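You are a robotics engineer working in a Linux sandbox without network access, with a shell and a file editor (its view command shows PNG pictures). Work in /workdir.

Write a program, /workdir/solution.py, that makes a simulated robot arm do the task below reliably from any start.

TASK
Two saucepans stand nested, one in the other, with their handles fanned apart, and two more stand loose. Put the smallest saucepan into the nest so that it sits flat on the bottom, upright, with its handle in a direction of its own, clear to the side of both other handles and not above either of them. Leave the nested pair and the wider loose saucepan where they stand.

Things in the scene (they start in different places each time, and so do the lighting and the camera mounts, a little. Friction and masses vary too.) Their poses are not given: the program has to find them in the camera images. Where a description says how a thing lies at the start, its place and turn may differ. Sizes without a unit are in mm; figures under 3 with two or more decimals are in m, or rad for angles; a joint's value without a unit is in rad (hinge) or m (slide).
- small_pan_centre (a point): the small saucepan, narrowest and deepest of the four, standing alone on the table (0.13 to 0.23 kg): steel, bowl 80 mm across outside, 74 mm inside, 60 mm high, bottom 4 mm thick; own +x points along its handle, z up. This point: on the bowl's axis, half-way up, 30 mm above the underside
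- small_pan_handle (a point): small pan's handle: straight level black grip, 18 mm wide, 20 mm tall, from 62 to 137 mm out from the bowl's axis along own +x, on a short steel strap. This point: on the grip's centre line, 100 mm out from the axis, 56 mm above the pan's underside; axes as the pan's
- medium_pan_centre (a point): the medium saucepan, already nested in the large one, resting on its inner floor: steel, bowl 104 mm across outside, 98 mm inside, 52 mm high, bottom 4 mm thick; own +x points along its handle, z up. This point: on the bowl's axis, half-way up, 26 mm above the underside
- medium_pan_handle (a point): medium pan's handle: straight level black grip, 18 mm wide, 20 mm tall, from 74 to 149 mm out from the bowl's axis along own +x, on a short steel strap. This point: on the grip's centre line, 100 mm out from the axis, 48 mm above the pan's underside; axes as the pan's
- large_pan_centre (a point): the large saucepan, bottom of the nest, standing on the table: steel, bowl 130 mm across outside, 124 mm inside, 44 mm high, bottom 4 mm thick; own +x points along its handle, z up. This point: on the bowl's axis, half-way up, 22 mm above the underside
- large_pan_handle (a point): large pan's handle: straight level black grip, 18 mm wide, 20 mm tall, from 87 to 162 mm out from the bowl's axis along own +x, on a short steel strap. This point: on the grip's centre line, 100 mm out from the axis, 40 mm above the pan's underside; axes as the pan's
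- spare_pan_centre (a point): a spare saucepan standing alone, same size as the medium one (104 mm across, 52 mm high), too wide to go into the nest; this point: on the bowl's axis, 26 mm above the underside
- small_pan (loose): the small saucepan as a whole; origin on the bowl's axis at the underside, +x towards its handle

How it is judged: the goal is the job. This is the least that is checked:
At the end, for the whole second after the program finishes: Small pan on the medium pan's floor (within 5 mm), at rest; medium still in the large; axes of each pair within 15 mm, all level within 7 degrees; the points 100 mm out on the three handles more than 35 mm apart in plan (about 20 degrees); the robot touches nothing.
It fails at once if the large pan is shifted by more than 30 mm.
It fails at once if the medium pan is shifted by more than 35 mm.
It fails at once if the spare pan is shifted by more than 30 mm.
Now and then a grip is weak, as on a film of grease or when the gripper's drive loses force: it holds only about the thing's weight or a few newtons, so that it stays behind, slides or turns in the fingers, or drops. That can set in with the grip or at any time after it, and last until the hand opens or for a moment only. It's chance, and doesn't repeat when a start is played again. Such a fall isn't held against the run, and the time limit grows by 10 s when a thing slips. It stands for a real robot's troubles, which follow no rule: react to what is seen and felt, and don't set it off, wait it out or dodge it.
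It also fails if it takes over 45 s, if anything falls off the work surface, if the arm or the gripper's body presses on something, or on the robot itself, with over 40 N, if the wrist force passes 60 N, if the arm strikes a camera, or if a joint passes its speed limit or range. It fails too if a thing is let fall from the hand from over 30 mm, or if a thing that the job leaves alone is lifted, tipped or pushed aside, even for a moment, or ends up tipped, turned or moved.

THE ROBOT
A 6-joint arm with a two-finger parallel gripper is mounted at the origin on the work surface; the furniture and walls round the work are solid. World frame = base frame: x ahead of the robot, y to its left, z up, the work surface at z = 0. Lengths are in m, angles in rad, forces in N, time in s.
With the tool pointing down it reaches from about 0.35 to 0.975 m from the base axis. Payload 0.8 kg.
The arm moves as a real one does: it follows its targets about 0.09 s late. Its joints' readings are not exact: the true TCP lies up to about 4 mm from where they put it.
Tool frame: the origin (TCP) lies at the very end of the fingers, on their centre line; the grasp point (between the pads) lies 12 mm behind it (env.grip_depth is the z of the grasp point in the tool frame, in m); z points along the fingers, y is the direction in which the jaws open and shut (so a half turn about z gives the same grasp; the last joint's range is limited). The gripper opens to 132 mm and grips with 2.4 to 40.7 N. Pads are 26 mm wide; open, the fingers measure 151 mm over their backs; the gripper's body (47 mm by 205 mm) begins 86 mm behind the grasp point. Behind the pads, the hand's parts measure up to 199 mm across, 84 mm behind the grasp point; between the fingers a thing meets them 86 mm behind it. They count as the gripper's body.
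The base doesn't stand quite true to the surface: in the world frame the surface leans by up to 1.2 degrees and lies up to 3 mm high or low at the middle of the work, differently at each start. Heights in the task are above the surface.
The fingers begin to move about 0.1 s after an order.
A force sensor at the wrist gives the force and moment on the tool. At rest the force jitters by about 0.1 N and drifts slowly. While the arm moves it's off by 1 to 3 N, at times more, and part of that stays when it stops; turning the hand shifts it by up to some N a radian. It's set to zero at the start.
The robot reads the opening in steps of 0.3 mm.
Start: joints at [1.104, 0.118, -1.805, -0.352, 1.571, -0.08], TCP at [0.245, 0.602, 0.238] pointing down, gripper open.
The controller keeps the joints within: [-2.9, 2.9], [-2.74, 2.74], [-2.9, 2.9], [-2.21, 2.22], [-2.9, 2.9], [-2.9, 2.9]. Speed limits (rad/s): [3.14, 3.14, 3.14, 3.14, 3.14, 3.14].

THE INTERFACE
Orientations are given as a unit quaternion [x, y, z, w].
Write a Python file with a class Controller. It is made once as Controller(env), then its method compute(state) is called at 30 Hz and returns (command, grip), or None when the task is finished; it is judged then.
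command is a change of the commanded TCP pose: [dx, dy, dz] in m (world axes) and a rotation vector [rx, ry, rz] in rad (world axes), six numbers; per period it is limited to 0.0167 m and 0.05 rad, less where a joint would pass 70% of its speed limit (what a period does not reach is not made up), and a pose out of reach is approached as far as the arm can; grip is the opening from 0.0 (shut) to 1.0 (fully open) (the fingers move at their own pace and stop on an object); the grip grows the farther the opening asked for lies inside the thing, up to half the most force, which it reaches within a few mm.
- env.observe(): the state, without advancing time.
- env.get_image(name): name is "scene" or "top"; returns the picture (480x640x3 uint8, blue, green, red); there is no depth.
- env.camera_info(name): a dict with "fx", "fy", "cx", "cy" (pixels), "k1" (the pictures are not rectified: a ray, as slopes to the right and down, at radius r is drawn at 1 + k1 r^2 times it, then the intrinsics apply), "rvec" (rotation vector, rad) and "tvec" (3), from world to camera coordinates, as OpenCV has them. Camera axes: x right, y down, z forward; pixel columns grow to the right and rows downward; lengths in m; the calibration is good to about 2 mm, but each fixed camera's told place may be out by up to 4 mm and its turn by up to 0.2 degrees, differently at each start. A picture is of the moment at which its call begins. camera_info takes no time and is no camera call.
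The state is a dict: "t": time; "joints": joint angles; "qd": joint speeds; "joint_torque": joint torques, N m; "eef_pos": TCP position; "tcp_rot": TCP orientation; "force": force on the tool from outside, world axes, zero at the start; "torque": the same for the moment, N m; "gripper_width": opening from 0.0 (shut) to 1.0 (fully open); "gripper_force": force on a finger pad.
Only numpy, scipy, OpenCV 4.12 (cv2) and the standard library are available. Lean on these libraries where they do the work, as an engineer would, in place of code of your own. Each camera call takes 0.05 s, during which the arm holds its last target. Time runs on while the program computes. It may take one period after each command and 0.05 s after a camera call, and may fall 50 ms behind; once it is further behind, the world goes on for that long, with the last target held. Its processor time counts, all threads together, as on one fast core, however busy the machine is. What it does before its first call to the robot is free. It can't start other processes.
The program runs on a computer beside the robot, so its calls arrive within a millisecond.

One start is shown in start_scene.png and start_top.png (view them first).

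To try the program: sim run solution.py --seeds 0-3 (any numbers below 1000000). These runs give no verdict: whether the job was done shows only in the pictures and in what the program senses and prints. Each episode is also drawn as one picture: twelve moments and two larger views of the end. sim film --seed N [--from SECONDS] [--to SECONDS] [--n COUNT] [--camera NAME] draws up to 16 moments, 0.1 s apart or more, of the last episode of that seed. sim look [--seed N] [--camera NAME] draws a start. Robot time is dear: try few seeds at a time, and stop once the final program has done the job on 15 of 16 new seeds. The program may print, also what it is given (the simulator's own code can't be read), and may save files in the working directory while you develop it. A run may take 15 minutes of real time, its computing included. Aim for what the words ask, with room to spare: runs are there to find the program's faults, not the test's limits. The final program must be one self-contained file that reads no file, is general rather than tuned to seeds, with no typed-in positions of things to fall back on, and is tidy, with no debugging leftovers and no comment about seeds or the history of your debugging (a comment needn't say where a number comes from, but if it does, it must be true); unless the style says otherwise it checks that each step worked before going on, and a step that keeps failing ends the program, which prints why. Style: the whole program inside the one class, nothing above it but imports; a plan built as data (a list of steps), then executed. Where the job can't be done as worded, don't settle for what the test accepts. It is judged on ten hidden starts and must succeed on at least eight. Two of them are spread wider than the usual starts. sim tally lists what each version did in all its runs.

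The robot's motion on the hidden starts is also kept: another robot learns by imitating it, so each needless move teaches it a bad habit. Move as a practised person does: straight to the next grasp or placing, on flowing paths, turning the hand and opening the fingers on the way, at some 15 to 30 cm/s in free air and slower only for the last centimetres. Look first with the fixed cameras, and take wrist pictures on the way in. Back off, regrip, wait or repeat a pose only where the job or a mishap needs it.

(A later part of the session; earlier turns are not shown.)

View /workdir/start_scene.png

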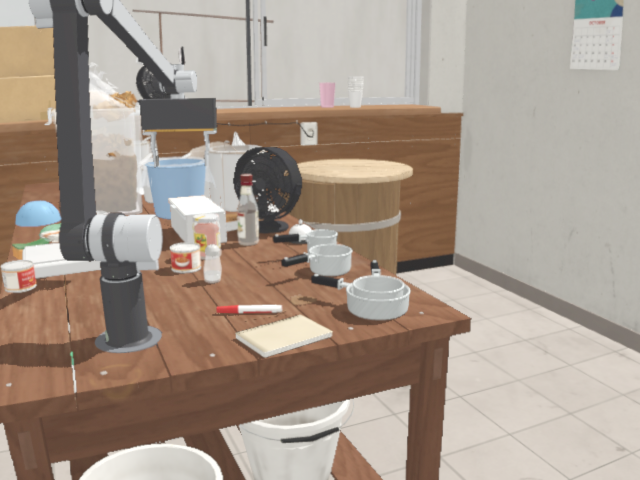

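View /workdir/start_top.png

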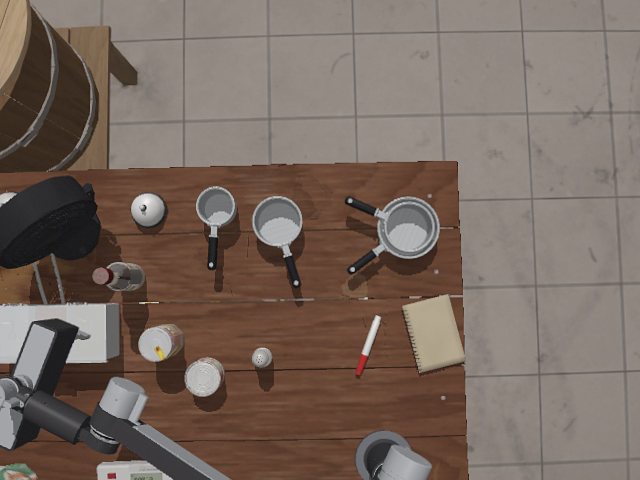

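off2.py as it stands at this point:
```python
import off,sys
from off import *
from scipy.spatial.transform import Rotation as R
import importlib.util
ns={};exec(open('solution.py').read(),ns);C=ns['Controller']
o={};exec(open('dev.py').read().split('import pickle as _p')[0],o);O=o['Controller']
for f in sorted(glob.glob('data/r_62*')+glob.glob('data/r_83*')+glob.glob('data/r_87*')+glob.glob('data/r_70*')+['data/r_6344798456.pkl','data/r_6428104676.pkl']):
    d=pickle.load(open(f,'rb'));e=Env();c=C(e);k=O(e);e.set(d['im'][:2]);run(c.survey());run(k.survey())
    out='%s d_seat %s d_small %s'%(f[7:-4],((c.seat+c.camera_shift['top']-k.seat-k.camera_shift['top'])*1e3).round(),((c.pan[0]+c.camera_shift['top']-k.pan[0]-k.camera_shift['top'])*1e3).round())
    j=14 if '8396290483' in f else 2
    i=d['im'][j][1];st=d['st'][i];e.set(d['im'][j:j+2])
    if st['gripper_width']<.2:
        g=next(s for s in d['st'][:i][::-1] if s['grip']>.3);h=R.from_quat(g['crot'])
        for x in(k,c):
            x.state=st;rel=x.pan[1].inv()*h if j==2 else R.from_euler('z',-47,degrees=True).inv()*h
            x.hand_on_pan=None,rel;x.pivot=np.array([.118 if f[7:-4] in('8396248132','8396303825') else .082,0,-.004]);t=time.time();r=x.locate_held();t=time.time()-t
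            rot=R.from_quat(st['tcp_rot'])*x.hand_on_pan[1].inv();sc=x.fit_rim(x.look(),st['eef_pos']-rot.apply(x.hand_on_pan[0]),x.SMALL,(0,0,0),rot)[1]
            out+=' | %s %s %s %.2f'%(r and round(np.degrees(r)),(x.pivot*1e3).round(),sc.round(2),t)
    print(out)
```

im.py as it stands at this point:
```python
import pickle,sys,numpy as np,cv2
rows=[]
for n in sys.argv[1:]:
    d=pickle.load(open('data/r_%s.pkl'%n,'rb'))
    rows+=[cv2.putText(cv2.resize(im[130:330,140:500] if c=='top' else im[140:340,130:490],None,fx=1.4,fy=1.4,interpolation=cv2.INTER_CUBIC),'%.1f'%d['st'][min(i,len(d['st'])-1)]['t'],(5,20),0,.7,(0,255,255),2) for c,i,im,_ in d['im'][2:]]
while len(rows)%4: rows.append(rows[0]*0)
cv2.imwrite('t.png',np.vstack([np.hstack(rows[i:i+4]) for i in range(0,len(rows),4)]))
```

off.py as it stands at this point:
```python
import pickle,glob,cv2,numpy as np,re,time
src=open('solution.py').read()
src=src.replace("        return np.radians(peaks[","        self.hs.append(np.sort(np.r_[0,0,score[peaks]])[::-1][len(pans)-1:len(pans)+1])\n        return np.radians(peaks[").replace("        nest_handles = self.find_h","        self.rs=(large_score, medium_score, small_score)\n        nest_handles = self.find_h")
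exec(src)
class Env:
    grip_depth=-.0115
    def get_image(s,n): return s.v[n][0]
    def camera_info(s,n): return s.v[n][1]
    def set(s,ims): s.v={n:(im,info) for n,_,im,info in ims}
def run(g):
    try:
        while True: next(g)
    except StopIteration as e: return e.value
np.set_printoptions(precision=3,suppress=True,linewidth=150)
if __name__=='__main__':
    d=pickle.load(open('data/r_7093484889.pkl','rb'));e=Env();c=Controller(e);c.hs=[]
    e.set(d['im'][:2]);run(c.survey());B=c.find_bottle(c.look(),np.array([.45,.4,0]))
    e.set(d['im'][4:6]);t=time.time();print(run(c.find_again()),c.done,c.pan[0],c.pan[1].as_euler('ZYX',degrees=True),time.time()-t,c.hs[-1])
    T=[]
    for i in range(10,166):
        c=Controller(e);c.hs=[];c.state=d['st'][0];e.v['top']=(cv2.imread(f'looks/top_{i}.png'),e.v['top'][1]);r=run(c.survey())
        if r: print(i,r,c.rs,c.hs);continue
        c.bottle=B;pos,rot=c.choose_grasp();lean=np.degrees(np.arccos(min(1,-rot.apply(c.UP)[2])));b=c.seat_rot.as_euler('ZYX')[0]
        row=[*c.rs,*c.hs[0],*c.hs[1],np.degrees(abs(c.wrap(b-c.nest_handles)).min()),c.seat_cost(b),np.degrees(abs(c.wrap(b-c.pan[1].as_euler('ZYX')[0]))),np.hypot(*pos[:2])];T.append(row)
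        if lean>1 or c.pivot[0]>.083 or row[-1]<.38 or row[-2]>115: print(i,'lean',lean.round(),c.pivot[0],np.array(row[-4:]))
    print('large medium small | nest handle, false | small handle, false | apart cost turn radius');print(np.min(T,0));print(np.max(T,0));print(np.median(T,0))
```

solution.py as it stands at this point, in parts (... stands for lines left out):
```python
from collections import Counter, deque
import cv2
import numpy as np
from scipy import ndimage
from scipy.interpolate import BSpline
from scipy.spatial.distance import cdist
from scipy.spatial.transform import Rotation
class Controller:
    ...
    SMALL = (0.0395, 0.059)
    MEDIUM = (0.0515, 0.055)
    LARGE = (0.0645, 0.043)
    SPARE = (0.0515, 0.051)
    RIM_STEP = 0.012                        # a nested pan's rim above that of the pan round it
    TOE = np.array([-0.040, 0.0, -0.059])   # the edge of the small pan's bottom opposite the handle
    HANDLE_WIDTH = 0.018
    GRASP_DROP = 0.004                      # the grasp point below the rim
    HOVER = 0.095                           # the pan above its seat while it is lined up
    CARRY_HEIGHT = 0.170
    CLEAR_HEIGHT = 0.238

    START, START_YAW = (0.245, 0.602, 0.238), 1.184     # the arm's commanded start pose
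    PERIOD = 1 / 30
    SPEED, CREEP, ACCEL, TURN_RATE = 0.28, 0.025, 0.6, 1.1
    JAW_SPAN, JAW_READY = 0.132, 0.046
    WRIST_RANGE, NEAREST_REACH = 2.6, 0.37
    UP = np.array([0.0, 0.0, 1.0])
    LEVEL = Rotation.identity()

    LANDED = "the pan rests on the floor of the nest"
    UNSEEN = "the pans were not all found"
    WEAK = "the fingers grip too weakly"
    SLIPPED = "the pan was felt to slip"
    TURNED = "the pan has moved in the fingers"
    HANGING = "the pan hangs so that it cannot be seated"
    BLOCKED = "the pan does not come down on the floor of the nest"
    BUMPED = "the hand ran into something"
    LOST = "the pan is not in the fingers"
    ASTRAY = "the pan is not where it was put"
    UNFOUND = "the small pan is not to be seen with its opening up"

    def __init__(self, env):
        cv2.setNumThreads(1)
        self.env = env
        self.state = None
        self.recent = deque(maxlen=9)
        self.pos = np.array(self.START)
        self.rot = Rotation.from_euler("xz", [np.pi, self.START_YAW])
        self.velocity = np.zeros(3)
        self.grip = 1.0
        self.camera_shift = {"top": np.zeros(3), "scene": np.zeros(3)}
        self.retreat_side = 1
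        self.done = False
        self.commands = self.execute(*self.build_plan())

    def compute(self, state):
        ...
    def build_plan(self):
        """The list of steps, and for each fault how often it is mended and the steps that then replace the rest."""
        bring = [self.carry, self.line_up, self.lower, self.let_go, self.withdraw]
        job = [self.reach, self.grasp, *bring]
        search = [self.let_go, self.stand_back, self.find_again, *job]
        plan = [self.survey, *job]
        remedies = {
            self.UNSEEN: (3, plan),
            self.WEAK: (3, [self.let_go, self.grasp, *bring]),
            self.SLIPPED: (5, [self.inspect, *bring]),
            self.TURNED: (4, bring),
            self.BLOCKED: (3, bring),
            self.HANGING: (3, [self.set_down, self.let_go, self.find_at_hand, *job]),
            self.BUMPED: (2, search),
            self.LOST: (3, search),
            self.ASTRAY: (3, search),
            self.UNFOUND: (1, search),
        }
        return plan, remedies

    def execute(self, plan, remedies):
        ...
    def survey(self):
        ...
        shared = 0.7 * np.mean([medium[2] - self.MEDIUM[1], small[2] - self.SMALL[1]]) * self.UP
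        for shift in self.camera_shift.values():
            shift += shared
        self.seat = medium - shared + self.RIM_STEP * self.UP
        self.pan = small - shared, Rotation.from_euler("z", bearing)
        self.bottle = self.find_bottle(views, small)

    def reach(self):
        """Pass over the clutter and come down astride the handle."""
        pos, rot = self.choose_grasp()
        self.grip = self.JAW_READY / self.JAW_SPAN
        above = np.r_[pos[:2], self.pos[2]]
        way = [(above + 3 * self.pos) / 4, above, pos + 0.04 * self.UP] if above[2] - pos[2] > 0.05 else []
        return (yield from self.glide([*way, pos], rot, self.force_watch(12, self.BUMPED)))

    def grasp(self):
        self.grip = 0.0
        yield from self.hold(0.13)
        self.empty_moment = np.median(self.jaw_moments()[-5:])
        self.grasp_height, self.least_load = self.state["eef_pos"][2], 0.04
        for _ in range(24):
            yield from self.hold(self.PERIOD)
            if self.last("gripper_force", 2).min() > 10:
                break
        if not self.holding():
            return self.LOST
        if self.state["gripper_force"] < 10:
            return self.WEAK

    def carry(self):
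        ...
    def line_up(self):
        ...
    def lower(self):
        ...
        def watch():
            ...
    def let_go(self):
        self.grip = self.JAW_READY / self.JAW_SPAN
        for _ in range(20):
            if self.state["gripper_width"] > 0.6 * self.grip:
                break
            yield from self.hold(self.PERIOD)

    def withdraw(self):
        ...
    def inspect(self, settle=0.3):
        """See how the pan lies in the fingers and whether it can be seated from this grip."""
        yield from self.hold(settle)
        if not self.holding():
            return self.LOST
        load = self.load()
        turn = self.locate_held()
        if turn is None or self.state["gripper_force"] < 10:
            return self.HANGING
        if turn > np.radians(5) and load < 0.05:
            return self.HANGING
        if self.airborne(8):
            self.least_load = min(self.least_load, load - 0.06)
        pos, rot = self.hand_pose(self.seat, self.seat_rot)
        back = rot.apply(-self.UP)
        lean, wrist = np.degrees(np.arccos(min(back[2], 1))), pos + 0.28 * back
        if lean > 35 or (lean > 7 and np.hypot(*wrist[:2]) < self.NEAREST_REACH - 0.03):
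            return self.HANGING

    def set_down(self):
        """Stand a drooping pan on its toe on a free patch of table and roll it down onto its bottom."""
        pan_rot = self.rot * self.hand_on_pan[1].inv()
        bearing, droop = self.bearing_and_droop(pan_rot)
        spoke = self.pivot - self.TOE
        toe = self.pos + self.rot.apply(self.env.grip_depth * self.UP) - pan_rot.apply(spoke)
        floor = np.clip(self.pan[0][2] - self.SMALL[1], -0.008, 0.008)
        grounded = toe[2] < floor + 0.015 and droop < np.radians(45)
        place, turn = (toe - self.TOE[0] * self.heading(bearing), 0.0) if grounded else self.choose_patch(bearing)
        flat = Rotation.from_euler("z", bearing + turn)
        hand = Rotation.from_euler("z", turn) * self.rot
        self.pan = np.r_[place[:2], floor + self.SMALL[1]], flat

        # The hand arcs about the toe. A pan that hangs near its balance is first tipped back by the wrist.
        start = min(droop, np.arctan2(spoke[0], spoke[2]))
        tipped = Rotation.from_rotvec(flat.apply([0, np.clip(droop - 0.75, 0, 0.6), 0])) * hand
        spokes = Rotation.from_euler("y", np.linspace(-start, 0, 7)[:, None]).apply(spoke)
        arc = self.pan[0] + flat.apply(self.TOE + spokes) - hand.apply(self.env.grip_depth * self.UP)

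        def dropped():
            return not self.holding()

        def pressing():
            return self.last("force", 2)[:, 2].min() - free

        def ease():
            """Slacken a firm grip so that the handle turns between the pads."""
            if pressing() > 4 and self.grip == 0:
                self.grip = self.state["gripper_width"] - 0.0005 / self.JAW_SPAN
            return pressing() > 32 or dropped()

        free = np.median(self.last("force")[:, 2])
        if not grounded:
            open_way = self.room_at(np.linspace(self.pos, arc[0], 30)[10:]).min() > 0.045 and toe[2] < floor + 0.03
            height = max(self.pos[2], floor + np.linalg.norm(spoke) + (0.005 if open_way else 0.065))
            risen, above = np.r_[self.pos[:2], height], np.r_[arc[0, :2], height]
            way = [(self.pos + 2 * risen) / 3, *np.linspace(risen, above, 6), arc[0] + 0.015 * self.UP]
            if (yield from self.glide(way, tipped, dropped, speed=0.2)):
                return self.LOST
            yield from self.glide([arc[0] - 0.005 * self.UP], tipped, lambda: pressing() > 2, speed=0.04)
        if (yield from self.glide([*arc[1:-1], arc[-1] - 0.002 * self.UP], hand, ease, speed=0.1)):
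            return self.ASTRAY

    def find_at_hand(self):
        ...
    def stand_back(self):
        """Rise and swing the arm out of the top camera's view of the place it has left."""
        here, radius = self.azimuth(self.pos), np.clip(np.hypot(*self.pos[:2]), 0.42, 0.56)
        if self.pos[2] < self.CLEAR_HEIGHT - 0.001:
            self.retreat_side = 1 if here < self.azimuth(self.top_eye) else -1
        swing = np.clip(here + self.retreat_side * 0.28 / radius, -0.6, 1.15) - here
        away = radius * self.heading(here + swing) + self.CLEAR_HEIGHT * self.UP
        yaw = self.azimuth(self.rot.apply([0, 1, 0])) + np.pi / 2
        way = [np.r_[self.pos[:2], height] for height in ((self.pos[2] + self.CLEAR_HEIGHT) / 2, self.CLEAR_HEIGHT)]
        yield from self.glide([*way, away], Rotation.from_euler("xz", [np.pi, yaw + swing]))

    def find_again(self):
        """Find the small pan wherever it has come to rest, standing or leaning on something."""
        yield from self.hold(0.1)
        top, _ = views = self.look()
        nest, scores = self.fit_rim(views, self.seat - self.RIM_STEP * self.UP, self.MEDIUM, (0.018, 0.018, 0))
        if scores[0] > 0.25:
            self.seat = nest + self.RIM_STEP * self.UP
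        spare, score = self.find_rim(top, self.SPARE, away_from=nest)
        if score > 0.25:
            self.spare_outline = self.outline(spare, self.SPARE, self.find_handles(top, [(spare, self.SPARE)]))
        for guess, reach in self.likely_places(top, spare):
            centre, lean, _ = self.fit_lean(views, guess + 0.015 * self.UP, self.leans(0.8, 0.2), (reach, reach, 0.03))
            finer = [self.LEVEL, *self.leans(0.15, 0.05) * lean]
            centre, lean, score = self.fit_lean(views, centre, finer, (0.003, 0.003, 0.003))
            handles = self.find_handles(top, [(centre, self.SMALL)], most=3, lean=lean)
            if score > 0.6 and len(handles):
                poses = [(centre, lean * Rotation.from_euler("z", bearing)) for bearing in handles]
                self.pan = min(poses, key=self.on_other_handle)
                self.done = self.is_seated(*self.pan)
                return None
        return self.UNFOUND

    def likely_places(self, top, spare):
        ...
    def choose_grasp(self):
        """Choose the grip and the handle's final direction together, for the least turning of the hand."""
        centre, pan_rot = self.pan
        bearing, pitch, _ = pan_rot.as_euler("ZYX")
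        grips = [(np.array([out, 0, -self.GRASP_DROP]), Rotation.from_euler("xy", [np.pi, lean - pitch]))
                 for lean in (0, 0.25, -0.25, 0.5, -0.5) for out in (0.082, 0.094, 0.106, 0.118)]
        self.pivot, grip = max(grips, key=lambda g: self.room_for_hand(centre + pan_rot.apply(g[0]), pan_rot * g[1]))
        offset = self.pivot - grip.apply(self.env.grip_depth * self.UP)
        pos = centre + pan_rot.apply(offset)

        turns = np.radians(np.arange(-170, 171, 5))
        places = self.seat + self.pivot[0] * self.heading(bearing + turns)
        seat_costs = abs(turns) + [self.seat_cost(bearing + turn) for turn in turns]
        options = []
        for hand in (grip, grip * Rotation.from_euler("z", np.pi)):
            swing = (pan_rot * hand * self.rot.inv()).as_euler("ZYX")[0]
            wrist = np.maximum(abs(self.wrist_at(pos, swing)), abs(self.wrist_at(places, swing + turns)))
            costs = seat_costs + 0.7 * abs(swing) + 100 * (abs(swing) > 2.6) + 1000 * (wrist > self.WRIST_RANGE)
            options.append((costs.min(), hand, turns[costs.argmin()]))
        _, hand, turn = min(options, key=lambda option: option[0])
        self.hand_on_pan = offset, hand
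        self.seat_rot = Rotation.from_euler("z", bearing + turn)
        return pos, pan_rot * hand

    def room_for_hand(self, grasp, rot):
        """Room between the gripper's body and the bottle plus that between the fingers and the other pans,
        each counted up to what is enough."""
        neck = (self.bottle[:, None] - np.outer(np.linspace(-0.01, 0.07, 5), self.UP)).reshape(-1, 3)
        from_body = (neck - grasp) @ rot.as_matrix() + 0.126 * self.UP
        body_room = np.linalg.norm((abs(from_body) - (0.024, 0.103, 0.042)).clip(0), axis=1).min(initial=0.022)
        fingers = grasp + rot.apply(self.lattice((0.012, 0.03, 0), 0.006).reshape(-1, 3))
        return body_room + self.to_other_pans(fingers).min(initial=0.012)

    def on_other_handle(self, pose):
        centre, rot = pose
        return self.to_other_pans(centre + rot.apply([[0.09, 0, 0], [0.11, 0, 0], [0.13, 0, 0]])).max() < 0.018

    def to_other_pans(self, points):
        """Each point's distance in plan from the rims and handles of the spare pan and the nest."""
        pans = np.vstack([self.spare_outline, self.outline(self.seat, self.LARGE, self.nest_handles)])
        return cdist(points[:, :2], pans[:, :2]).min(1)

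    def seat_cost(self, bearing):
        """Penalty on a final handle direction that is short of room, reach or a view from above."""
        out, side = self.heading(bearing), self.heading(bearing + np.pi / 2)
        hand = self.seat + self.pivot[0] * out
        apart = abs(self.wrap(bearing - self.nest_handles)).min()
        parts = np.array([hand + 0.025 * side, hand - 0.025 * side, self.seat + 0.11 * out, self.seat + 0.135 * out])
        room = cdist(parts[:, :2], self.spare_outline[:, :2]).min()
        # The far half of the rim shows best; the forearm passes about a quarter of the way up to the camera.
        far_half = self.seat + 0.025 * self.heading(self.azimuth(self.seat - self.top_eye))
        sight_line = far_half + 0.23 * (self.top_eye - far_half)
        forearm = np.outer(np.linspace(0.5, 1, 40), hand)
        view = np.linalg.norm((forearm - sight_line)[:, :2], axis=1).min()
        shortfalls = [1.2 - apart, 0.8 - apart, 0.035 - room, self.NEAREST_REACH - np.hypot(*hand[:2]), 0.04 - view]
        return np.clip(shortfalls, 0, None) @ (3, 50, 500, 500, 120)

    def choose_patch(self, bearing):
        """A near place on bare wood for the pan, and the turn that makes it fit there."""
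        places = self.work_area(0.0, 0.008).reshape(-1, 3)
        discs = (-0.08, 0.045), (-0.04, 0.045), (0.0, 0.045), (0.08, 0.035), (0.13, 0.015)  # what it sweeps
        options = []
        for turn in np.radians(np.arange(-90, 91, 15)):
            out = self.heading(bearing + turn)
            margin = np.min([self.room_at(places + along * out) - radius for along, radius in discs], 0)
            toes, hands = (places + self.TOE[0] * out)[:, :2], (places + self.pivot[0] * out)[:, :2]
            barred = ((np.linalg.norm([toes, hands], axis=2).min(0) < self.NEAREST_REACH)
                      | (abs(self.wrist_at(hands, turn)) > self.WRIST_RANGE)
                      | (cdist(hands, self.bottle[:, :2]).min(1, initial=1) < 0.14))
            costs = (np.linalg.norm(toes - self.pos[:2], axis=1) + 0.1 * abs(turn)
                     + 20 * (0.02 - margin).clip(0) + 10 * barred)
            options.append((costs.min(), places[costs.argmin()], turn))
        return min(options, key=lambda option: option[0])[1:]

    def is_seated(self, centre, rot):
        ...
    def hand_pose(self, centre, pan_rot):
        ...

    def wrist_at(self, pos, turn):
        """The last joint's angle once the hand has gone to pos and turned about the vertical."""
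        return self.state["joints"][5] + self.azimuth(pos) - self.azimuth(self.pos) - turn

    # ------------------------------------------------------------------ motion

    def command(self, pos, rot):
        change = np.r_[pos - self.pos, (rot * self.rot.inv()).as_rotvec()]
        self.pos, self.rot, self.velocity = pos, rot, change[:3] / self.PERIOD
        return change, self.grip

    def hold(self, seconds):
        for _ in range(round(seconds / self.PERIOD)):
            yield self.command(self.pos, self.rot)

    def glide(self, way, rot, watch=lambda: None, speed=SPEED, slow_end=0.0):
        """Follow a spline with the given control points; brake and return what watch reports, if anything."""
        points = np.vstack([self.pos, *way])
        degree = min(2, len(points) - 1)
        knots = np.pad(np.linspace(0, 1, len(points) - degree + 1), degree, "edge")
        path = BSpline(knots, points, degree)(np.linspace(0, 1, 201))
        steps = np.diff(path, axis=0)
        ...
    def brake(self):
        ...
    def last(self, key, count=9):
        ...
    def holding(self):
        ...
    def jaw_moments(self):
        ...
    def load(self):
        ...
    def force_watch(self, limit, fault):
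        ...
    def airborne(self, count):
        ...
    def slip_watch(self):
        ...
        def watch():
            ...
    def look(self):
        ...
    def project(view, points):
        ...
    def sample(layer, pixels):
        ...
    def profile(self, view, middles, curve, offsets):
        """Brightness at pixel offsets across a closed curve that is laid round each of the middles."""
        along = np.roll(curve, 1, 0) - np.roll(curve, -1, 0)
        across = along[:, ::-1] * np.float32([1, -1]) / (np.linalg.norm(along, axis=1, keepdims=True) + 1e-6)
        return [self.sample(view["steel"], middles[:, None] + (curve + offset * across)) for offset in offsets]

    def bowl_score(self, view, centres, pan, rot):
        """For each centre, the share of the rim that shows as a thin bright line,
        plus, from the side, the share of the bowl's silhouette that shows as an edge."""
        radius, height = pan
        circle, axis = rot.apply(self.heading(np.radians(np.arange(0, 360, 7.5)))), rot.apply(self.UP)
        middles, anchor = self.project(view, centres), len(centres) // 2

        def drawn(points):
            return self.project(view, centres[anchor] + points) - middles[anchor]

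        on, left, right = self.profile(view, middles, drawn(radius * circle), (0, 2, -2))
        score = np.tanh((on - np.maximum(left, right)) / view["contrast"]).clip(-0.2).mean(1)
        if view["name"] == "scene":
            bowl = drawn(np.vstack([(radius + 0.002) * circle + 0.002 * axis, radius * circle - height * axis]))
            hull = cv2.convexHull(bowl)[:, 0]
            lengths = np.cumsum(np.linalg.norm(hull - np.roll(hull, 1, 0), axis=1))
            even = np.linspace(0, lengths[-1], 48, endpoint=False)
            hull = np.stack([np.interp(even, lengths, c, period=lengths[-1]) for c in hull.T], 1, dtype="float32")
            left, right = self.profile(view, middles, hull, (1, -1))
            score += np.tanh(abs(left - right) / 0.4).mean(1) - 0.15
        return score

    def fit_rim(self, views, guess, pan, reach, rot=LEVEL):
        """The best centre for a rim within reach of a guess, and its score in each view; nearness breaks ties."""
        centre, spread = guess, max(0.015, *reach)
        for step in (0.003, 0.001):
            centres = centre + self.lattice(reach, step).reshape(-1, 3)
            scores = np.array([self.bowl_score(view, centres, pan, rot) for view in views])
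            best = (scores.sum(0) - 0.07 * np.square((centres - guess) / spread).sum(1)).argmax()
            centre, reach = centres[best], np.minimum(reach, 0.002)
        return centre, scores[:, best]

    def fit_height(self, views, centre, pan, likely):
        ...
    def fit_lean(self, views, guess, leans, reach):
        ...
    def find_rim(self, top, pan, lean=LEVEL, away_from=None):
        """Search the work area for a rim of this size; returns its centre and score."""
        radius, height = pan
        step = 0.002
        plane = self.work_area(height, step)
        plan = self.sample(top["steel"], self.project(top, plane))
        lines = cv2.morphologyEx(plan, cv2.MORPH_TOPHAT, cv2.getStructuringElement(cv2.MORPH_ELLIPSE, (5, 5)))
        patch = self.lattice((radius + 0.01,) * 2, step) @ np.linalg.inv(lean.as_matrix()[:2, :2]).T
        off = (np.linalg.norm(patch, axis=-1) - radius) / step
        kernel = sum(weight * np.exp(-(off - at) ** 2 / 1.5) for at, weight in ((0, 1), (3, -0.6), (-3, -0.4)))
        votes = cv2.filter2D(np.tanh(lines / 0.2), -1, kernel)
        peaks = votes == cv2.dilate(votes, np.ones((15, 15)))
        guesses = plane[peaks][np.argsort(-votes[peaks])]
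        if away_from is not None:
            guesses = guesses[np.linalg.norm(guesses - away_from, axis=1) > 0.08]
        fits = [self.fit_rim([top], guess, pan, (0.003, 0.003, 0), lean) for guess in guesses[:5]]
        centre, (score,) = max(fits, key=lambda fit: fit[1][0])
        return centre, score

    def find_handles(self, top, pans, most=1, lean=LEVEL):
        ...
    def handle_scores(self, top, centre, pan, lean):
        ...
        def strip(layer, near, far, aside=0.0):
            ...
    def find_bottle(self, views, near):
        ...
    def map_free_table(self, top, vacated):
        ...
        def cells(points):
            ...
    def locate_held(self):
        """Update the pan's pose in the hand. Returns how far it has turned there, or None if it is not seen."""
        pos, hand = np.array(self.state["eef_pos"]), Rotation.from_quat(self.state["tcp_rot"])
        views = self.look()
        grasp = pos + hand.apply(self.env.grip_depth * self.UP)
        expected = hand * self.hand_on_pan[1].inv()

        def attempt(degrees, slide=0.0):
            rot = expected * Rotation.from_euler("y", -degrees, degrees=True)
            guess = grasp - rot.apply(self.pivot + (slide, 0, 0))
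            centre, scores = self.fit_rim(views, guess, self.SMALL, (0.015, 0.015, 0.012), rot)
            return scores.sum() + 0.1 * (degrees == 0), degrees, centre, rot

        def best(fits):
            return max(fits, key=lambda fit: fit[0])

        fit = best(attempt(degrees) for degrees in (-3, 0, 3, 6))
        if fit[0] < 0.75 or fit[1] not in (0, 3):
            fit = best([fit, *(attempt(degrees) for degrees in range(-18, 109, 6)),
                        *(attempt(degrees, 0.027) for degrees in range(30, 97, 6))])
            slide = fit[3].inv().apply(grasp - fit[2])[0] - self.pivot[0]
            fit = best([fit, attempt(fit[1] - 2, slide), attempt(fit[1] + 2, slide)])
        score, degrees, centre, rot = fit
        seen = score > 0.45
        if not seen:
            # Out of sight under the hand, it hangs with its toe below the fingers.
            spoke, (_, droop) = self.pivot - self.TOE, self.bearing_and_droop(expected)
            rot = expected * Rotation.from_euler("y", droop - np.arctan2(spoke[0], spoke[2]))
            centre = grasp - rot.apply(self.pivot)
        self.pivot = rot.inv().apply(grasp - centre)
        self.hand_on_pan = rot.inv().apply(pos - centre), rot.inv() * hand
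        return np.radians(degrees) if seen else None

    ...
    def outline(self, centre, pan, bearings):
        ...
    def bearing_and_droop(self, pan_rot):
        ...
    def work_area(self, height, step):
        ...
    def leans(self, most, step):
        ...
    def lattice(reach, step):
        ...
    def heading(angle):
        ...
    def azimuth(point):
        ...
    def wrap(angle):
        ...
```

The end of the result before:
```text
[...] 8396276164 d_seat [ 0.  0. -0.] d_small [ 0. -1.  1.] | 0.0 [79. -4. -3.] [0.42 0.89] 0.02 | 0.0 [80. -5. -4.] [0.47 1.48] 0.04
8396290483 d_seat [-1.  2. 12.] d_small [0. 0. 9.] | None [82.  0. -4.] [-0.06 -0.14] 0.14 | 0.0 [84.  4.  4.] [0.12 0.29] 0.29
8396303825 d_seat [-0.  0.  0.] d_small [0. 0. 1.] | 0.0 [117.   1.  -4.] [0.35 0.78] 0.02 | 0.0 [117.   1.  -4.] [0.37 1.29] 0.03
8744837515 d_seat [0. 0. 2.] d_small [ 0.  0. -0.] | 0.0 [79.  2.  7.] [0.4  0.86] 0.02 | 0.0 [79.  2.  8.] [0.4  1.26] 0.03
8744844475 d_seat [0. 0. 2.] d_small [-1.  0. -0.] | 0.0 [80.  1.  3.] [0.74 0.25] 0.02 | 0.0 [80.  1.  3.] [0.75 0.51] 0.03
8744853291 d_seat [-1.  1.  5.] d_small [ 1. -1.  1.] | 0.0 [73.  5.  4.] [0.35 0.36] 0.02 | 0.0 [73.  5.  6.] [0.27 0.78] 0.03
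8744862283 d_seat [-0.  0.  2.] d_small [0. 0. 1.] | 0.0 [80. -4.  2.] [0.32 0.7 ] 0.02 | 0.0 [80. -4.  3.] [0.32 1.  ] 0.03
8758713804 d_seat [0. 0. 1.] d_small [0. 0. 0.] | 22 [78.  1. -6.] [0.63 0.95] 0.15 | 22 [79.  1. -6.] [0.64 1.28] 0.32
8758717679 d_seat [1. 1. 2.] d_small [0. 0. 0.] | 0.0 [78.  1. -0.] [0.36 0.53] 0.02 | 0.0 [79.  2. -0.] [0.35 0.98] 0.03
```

```bash
cd /workdir; sed -i 's|/ view\["contrast"\]).clip(-0.2).mean(1)|/ view["contrast"]).clip(0).mean(1) - 0.05|' solution.py; cat > off3.py <<'E'
from off import *
from scipy.spatial.transform import Rotation as R
ns={};exec(open('solution.py').read().replace("seen = score > 0.45","seen = True; self.fit = fit"),ns);C=ns['Controller'];T=[]
for n,j in(('8396290483',14),('6344798456',2),('7050452060',2),('6428104676',2),('6230139788',2)):
    d=pickle.load(open('data/r_%s.pkl'%n,'rb'));e=Env();x=C(e);e.set(d['im'][:2]);run(x.survey());print(x.camera_shift,x.seat,x.pan[0],x.fit_rim(x.look(),x.pan[0],x.SMALL,(0,0,0))[1],x.fit_rim(x.look(),x.seat-[0,0,.024],x.LARGE,(.004,.004,0))[1])
    i=d['im'][j][1];st=d['st'][i];g=next(s for s in d['st'][:i][::-1] if s['grip']>.3);h=R.from_quat(g['crot'])
    for ims in (d['im'][:2],d['im'][j:j+2]):
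        e.set(ims);x.state=st;x.hand_on_pan=None,(x.pan[1] if j==2 else R.from_euler('z',-47,degrees=True)).inv()*h;x.pivot=np.array([.082,0,-.004]);x.locate_held()
        print('   ',x.fit[:2],x.pivot)
    _,_,c,rot=x.fit;col=[]
    for v in x.look():
        A=rot.apply(x.heading(np.linspace(0,6.28,24)))*.04;q=x.project(v,np.vstack([c+A,c+A-.059*rot.apply(x.UP)]));o=(q.mean(0)-40).astype(int)
        t=cv2.resize(e.v[v['name']][0][o[1]:o[1]+80,o[0]:o[0]+80],None,fx=5,fy=5,interpolation=cv2.INTER_CUBIC)
        for m,k in enumerate(q): cv2.circle(t,tuple(((k-o+.5)*5).astype(int).tolist()),1,(0,0,255) if m<24 else (0,255,0),-1)
        col.append(t)
    T.append(np.vstack(col))
cv2.imwrite('t.png',np.hstack(T))
E
python3 off3.py
```

View /workdir/t.png

```text
{'top': array([0.002, 0.   , 0.007]), 'scene': array([-0.002,  0.   ,  0.007])} [ 0.517 -0.026  0.072] [0.485 0.112 0.061] [0.756 0.536] [0.65 0.53]
    (np.float32(0.41848648), 58) [0.114 0.009 0.009]
    (np.float32(0.6344116), 0) [0.084 0.004 0.003]
{'top': array([ 0.   ,  0.   , -0.002]), 'scene': array([ 0.   ,  0.   , -0.002])} [0.479 0.005 0.067] [0.461 0.414 0.058] [0.569 0.924] [0.792 0.829]
    (np.float32(0.8550129), 36) [0.107 0.005 0.005]
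    (np.float32(0.48148903), 74) [ 0.088 -0.006  0.002]
{'top': array([ 0.001,  0.   , -0.004]), 'scene': array([-0.001,  0.   , -0.004])} [ 0.545 -0.014  0.071] [0.405 0.427 0.052] [0.567 0.813] [0.674 0.76 ]
    (np.float32(0.3426645), 48) [0.107 0.009 0.008]
    (np.float32(0.4455365), 90) [0.087 0.005 0.003]
{'top': array([-0.003,  0.   , -0.002]), 'scene': array([ 0.003,  0.   , -0.002])} [ 0.549 -0.08   0.065] [0.405 0.219 0.06 ] [0.747 1.268] [0.823 0.871]
    (np.float32(0.53369576), 78) [ 0.106 -0.009 -0.002]
    (np.float32(1.3273581), 24) [ 0.097 -0.007 -0.007]
{'top': array([0.001, 0.   , 0.002]), 'scene': array([-0.001,  0.   ,  0.002])} [ 0.553 -0.052  0.068] [0.529 0.246 0.06 ] [0.589 1.164] [0.803 0.902]
    (np.float32(0.49631354), 78) [ 0.101 -0.003 -0.022]
    (np.float32(0.95409334), 0) [ 0.083 -0.002 -0.001]
```

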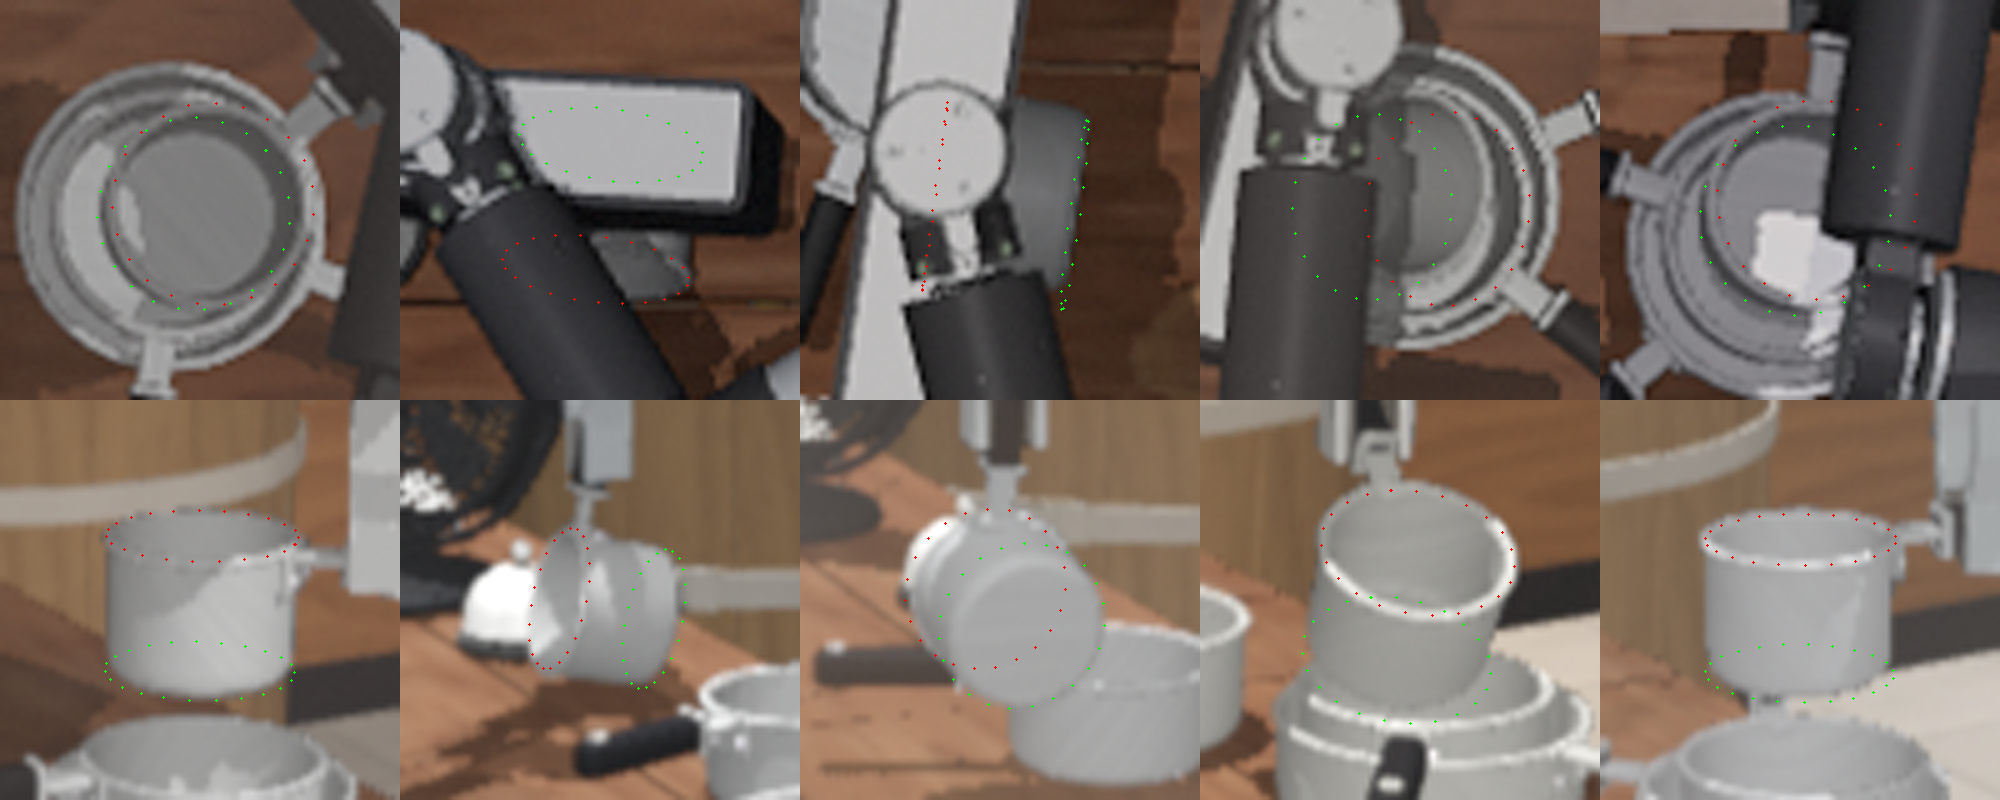

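```bash
cd /workdir; python3 - <<'E'
s=open('solution.py').read()
def rep(a,b,n=1):
    global s
    assert s.count(a)==n,a
    s=s.replace(a,b)
def between(a,b,t):
    global s
    i=s.index(a);j=s.index(b,i);s=s[:i]+t+s[j:]
rep('''"""Brightness at pixel offsets across a closed curve that is laid round each of the middles."""''','''"""Brightness at pixel offsets outwards from a closed curve that is laid round each of the middles."""''')
rep('''        return [self.sample(view["steel"], middles''','''        across *= np.sign(np.vdot(across, curve - curve.mean(0)))
        return [self.sample(view["steel"], middles''')
between('''        """For each centre, the share of the rim''',"        radius, height = pan",'''        """For each centre, the share of the rim that shows as a thin bright line. As the line fades in some
        light, the dark wall inside it also counts from above, and the bowl's silhouette from the side."""
''')
between("        on, left, right = self.profile","    def fit_rim",'''        on, outside, inside = self.profile(view, middles, drawn(radius * circle), (0, 2, -2))
        line = np.tanh((on - np.maximum(outside, inside)) / view["contrast"]).clip(0).mean(1)
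        if view["name"] == "top":
            return 0.8 * line + 0.3 * np.tanh((on - inside) / view["contrast"]).clip(0).mean(1) - 0.1
        rings = (0.002, 0.001), (-0.001, 0.006 - height), (-0.005, 0.001 - height)     # bead, wall, rounded bottom
        hull = cv2.convexHull(drawn(np.vstack([(radius + out) * circle + up * axis for out, up in rings])))[:, 0]
        lengths = np.cumsum(np.linalg.norm(hull - np.roll(hull, 1, 0), axis=1))
        even = np.linspace(0, lengths[-1], 48, endpoint=False)
        hull = np.stack([np.interp(even, lengths, part, period=lengths[-1]) for part in hull.T], 1, dtype="float32")
        outside, inside = self.profile(view, middles, hull, (1, -1))
        edge = np.tanh((inside - outside) / 0.4)
        return line + np.maximum(edge, -0.5 * edge).mean(1) - 0.15

''')
rep("- 0.07 * np.square","- 0.15 * np.square")
rep("seen = score > 0.45","seen = score > 0.5")
rep('''            # Out of sight under the hand, it hangs with its toe below the fingers.
            spoke, (_, droop) = self.pivot - self.TOE, self.bearing_and_droop(expected)
            rot = expected * Rotation.from_euler("y", droop - np.arctan2(spoke[0], spoke[2]))
''','''            # Out of sight under the hand, it is taken to hang freely.
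            rot = expected * Rotation.from_euler("y", self.bearing_and_droop(expected)[1] - np.radians(75))
''')
# tracking trim
between("    def command(self","    def hold(self",'''    def command(self, pos, rot):
        """Make this the target, trimmed against the arm's tendency to stray sideways from its path."""
        stray = (self.state["eef_pos"] - self.trail[0]).clip(-0.008, 0.008) * (1, 1, 0)
        trim_change = -0.12 * (1.2 * stray + self.trim)
        change = np.r_[pos - self.pos + trim_change, (rot * self.rot.inv()).as_rotvec()]
        self.pos, self.rot, self.velocity = pos, rot, (pos - self.pos) / self.PERIOD
        self.trim += trim_change
        self.trail.append(pos)
        return change, self.grip

''')
rep('''        self.velocity = np.zeros(3)
''','''        self.velocity, self.trim = np.zeros(3), np.zeros(3)
        self.trail = deque([self.pos], maxlen=4)    # the oldest of these targets is where the arm should be now
''')
# grasp choice, opening, sidestep
between("        grips = [(np.array","        offset = self.pivot",'''        grips = [(out, lean) for out in (0.082, 0.094, 0.106, 0.118) for lean in (0, 0.25, 0.5, -0.25, -0.5)]
        out, lean = min(grips, key=lambda grip: self.grip_cost(*grip))
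        self.pivot, grip = np.array([out, 0, -self.GRASP_DROP]), Rotation.from_euler("xy", [np.pi, lean - pitch])
''')
rep("self.seat_cost(bearing + turn) for","self.seat_cost(bearing + turn, lean - pitch) for")
between("    def room_for_hand(","    def on_other_handle",'''    def grip_cost(self, out, lean):
        """Penalty on a grip that is far out or leaning, or short of room beside the bottle or the other pans."""
        centre, pan_rot = self.pan
        grasp = centre + pan_rot.apply([out, 0, -self.GRASP_DROP])
        hand = Rotation.from_euler("xyz", [np.pi, lean, pan_rot.as_euler("ZYX")[0]])
        neck = (self.bottle[:, None] - np.outer(np.linspace(-0.01, 0.07, 5), self.UP)).reshape(-1, 3)
        from_body = (neck - grasp) @ hand.as_matrix() + 0.126 * self.UP
        body_room = np.linalg.norm((abs(from_body) - (0.024, 0.103, 0.042)).clip(0), axis=1).min(initial=1)
        wrist = grasp - hand.apply(self.WRIST_HEIGHT * self.UP)
        shortfalls = [0.022 - body_room, 0.04 - self.finger_room(out), 0.3 - np.hypot(*wrist[:2]), lean, -lean, out]
        return np.clip(shortfalls, 0, None) @ (1, 1, 0.2, 0.008, 0.016, 0.12)

    def finger_room(self, out):
        """Distance to the other pans from the stretch of the handle that the pads would cover."""
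        centre, pan_rot = self.pan
        return self.to_other_pans(centre + pan_rot.apply([[out + along, 0, 0] for along in (-0.013, 0, 0.013)])).min()

''')
between("    def seat_cost(","    def choose_patch",'''    def seat_cost(self, bearing, lean):
        """Penalty on a final handle direction that is short of room, reach or a view from above."""
        out, side = self.heading(bearing), self.heading(bearing + np.pi / 2)
        hand = self.seat + self.pivot[0] * out
        wrist = hand + self.WRIST_HEIGHT * np.sin(lean) * out
        apart = abs(self.wrap(bearing - self.nest_handles)).min()
        parts = np.array([hand + 0.025 * side, hand - 0.025 * side, self.seat + 0.11 * out, self.seat + 0.135 * out])
        room = cdist(parts[:, :2], self.spare_outline[:, :2]).min()
        shortfalls = [1.2 - apart, 0.85 - apart, 0.035 - room, self.NEAREST_REACH - np.hypot(*wrist[:2]),
                      0.6 - self.rim_in_view(wrist)]
        return np.clip(shortfalls, 0, None) @ (3, 50, 500, 500, 8)

    def rim_in_view(self, wrist):
        """The share of the rim over the nest that the forearm leaves to the top camera; the far side counts more."""
        around = np.arange(0, 2 * np.pi, 0.2)
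        rim = self.seat + self.SMALL[0] * self.heading(around)
        sight_lines = rim + (self.top_eye - rim) * self.WRIST_HEIGHT / (self.top_eye[2] - self.seat[2])
        forearm = np.linspace(wrist, wrist - 0.22 * self.heading(self.azimuth(wrist) - 0.09), 23)
        clear = cdist(sight_lines[:, :2], forearm[:, :2]).min(1) > 0.026
        return np.average(clear, weights=1 + 0.6 * np.cos(around - self.azimuth(self.seat - self.top_eye)))

''')
rep("    WRIST_RANGE, NEAREST_REACH = 2.6, 0.37\n","    WRIST_RANGE, WRIST_HEIGHT, NEAREST_REACH = 2.6, 0.28, 0.37\n")
rep("pos + 0.28 * back","pos + self.WRIST_HEIGHT * back")
between("    def reach(self","    def grasp(self",'''    def reach(self):
        """Pass over the clutter and come down astride the handle, with the fingers no wider than there is room for."""
        pos, rot = self.choose_grasp()
        pos = pos + self.pan[1].apply([0, self.sidestep, 0])
        self.grip = np.clip(self.finger_room(self.pivot[0]) - 0.003, 0.034, self.JAW_READY) / self.JAW_SPAN
        above = np.r_[pos[:2], self.pos[2]]
        if above[2] - pos[2] > 0.06:
            way = [(above + 3 * self.pos) / 4, above, pos + 0.04 * self.UP, pos]
        else:
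            way = [above, pos]
        return (yield from self.glide(way, rot, self.force_watch(8, self.BUMPED)))

''')
rep('''        yield from self.hold(0.13)
''','''        yield from self.hold(0.1)
        if self.state["eef_pos"][2] > self.pos[2] + 0.004 and self.last("force", 3)[:, 2].min() > 4:
            self.grip = self.last("gripper_width", 4).max()
            return self.PERCHED
''')
rep('''    def set_down(self):''','''    def shift_aside(self):
        """Lift the fingers off what they met; aim next to the roomier side of the handle, or else to the other."""
        centre, pan_rot = self.pan
        left, right = self.to_other_pans(centre + pan_rot.apply([self.pivot + (0, y, 0) for y in (0.01, -0.01)]))
        self.sidestep = -self.sidestep or np.copysign(0.006, left - right)
        yield from self.glide([self.pos + 0.035 * self.UP], self.rot)

    def set_down(self):''')
rep("self.force_watch(8, self.BUMPED)","self.force_watch(14, self.BUMPED)")
rep('''    BUMPED = "''','''    PERCHED = "a finger came down on something"
    BUMPED = "''')
rep('''            self.WEAK: (3''','''            self.PERCHED: (2, [self.shift_aside, *job]),
            self.WEAK: (3''')
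rep("self.BUMPED: (2, search)","self.BUMPED: (2, [self.shift_aside, *search])")
rep("        self.retreat_side = 1\n        self.done","        self.sidestep, self.retreat_side = 0.0, 1\n        self.done")
rep('''        if self.state["gripper_force"] < 10:
            return self.WEAK
''','''        self.sidestep = 0.0
        if self.state["gripper_force"] < 10:
            return self.WEAK
''')
rep('''        self.grip = self.JAW_READY / self.JAW_SPAN
        for _ in range(20):
            if self.state["gripper_width"] > 0.6 * self.grip:''','''        self.grip = self.opening / self.JAW_SPAN
        for _ in range(20):
            if self.state["gripper_width"] * self.JAW_SPAN > self.HANDLE_WIDTH + 0.009:''')
rep('''        self.grip = np.clip(self.finger_room(self.pivot[0]) - 0.003, 0.034, self.JAW_READY) / self.JAW_SPAN
''','''        self.opening = np.clip(self.finger_room(self.pivot[0]) - 0.003, *self.OPENINGS)
        self.grip = self.opening / self.JAW_SPAN
''')
rep('self.grip = self.last("gripper_width", 4).max()','self.grip = self.opening / self.JAW_SPAN')
rep("JAW_SPAN, JAW_READY = 0.132, 0.046","JAW_SPAN, OPENINGS = 0.132, (0.035, 0.046)")
open('solution.py','w').write(s)
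E
sed -i 's/seen = score > 0.45/seen = score > 0.5/' off3.py; python3 off3.py; python3 off2.py | cut -d'|' -f1,3
sed -i 's/c.seat_cost(b)/c.seat_cost(b,0)/; s/\[len(pans)-1:len(pans)+1\]/[len(pans)-1:len(pans)+1]/; s/np.hypot(\*pos\[:2\])\];T/np.hypot(*pos[:2])];cl=c.room_at(pos[None])[0];T/; s/or row\[-1\]<.38 or/or c.finger_room(c.pivot[0])<.045 or (cl<.045 and pos[0]<.59) or/; s/np.array(row\[-4:\]))/np.array(row[-4:]),"room %.3f clutter %.3f"%(c.finger_room(c.pivot[0]),cl))/' off.py; python3 off.py
```

```text
{'top': array([0.001, 0.   , 0.007]), 'scene': array([-0.001,  0.   ,  0.007])} [ 0.518 -0.026  0.071] [0.486 0.112 0.061] [0.799 0.576] [0.686 0.646]
    (np.float32(0.4700587), 60) [0.112 0.007 0.006]
    (np.float32(0.8594014), 0) [0.085 0.003 0.004]
{'top': array([ 0.   ,  0.   , -0.002]), 'scene': array([ 0.   ,  0.   , -0.002])} [0.479 0.005 0.065] [0.461 0.413 0.058] [0.595 1.017] [0.829 0.923]
    (np.float32(0.8938164), 34) [0.105 0.005 0.007]
    (np.float32(0.55559343), 76) [ 0.088  0.001 -0.005]
{'top': array([ 0.   ,  0.   , -0.005]), 'scene': array([ 0.   ,  0.   , -0.005])} [ 0.546 -0.014  0.07 ] [0.405 0.427 0.053] [0.589 0.902] [0.699 0.766]
    (np.float32(0.3938083), 48) [0.107 0.009 0.006]
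    (np.float32(0.54564923), 80) [ 0.095 -0.003 -0.011]
{'top': array([-0.003,  0.   , -0.002]), 'scene': array([ 0.003,  0.   , -0.002])} [ 0.55  -0.08   0.064] [0.404 0.218 0.06 ] [0.783 1.254] [0.86  0.895]
    (np.float32(0.54469275), 78) [ 0.106 -0.009 -0.002]
    (np.float32(1.3612859), 26) [ 0.082 -0.001  0.002]
{'top': array([0.001, 0.   , 0.002]), 'scene': array([-0.001,  0.   ,  0.002])} [ 0.553 -0.053  0.067] [0.529 0.246 0.06 ] [0.614 1.232] [0.859 0.94 ]
    (np.float32(0.59032017), 78) [ 0.1   -0.003 -0.022]
    (np.float32(1.0420979), 0) [ 0.084 -0.003 -0.001]
6218964939 d_seat [0. 0. 1.] d_small [ 0.  0. -1.] | 0.0 [82.  1. -0.] [0.39 0.92] 0.03
6218964976 d_seat [0. 0. 0.] d_small [0. 0. 0.] | 0.0 [80.  0. -3.] [0.49 1.32] 0.03
6218966108 d_seat [ 0.  0. -0.] d_small [-1.  0.  1.] | 0.0 [79. -6. -1.] [0.71 1.46] 0.03
6218966770 d_seat [ 0.  0. -1.] d_small [ 0.  0. -0.] | 0.0 [84.  0. -1.] [0.2  1.09] 0.03
6230139788 d_seat [-1.  0.  0.] d_small [1. 0. 0.] | 0.0 [84. -3. -1.] [0.06 0.88] 0.03
6230458196 d_seat [-1.  0. -0.] d_small [ 0.  0. -0.] | 0.0 [86. -2. -2.] [0.45 0.98] 0.03
6230889625 d_seat [0. 0. 1.] d_small [ 0. -1.  1.] | 0.0 [81. -1. -2.] [0.47 1.06] 0.04
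6237108765 d_seat [-0.  0. -1.] d_small [-0. -1.  0.] | 0.0 [84. -3. -2.] [0.55 0.88] 0.04
6344798456 d_seat [ 0.  0. -2.] d_small [ 1. -1.  1.] | 76 [88.  1. -5.] [0.06 0.49] 0.29
6428104676 d_seat [ 1.  0. -1.] d_small [0. 0. 0.] | 26 [82. -1.  2.] [0.24 1.12] 0.29
7050452040 d_seat [ 0.  0. -0.] d_small [ 0.  0. -0.]
7050452060 d_seat [0. 0. 1.] d_small [ 0. -1.  1.] | 80 [ 95.  -3. -11.] [0.15 0.4 ] 0.30
7050748515 d_seat [-1.  0. -0.] d_small [ 0.  0. -0.] | 78 [86.  3.  2.] [0.13 0.87] 0.30
7093484889 d_seat [-1.  0.  0.] d_small [0. 0. 0.] | 0.0 [84.  0. -3.] [0.34 1.13] 0.04
7093510195 d_seat [-1.  0. -0.] d_small [ 0.  0. -0.] | 0.0 [81. -0. -1.] [0.52 1.08] 0.03
7093565942 d_seat [ 0.  0. -0.] d_small [1. 0. 0.] | 0.0 [80. -3. -4.] [0.57 1.24] 0.03
8396248132 d_seat [ 0.  0. -0.] d_small [-1. -1. -0.] | 0.0 [118.  -1.  -1.] [0.61 1.13] 0.03
8396276164 d_seat [ 0.  0. -0.] d_small [ 0. -1.  1.] | 0.0 [79. -4. -3.] [0.5  1.57] 0.03
8396290483 d_seat [-1.  2. 11.] d_small [0. 0. 9.] | 0.0 [85.  3.  4.] [0.25 0.51] 0.03
8396303825 d_seat [-0.  0. -1.] d_small [0. 1. 0.] | 0.0 [117.   1.  -4.] [0.44 1.3 ] 0.03
8744837515 d_seat [0. 0. 1.] d_small [ 1.  0. -0.] | 0.0 [79.  2.  7.] [0.43 1.2 ] 0.03
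8744844475 d_seat [0. 0. 1.] d_small [-1.  0. -0.] | 0.0 [80.  1.  3.] [0.75 0.61] 0.03
8744853291 d_seat [0. 0. 1.] d_small [ 1. -1.  1.] | 0.0 [74.  5.  4.] [0.39 0.9 ] 0.03
8744862283 d_seat [0. 0. 1.] d_small [0. 0. 1.] | 3 [80. -3. -2.] [0.44 1.1 ] 0.03
8758713804 d_seat [0. 0. 0.] d_small [0. 0. 0.] | 22 [78.  1. -6.] [0.65 1.22] 0.28
8758717679 d_seat [0. 0. 1.] d_small [ 0.  0. -1.] | 0.0 [78.  1. -0.] [0.38 1.04] 0.03
Traceback (most recent call last):
  File "/workdir/off.py", line 18, in <module>
    e.set(d['im'][4:6]);t=time.time();print(run(c.find_again()),c.done,c.pan[0],c.pan[1].as_euler('ZYX',degrees=True),time.time()-t,c.hs[-1])
                                            ~~~^^^^^^^^^^^^^^^^
  File "/workdir/off.py", line 12, in run
    while True: next(g)
                ~~~~^^^
  File "<string>", line 324, in find_again
  File "<string>", line 471, in hold
  File "<string>", line 461, in command
TypeError: 'NoneType' object is not subscriptable
```

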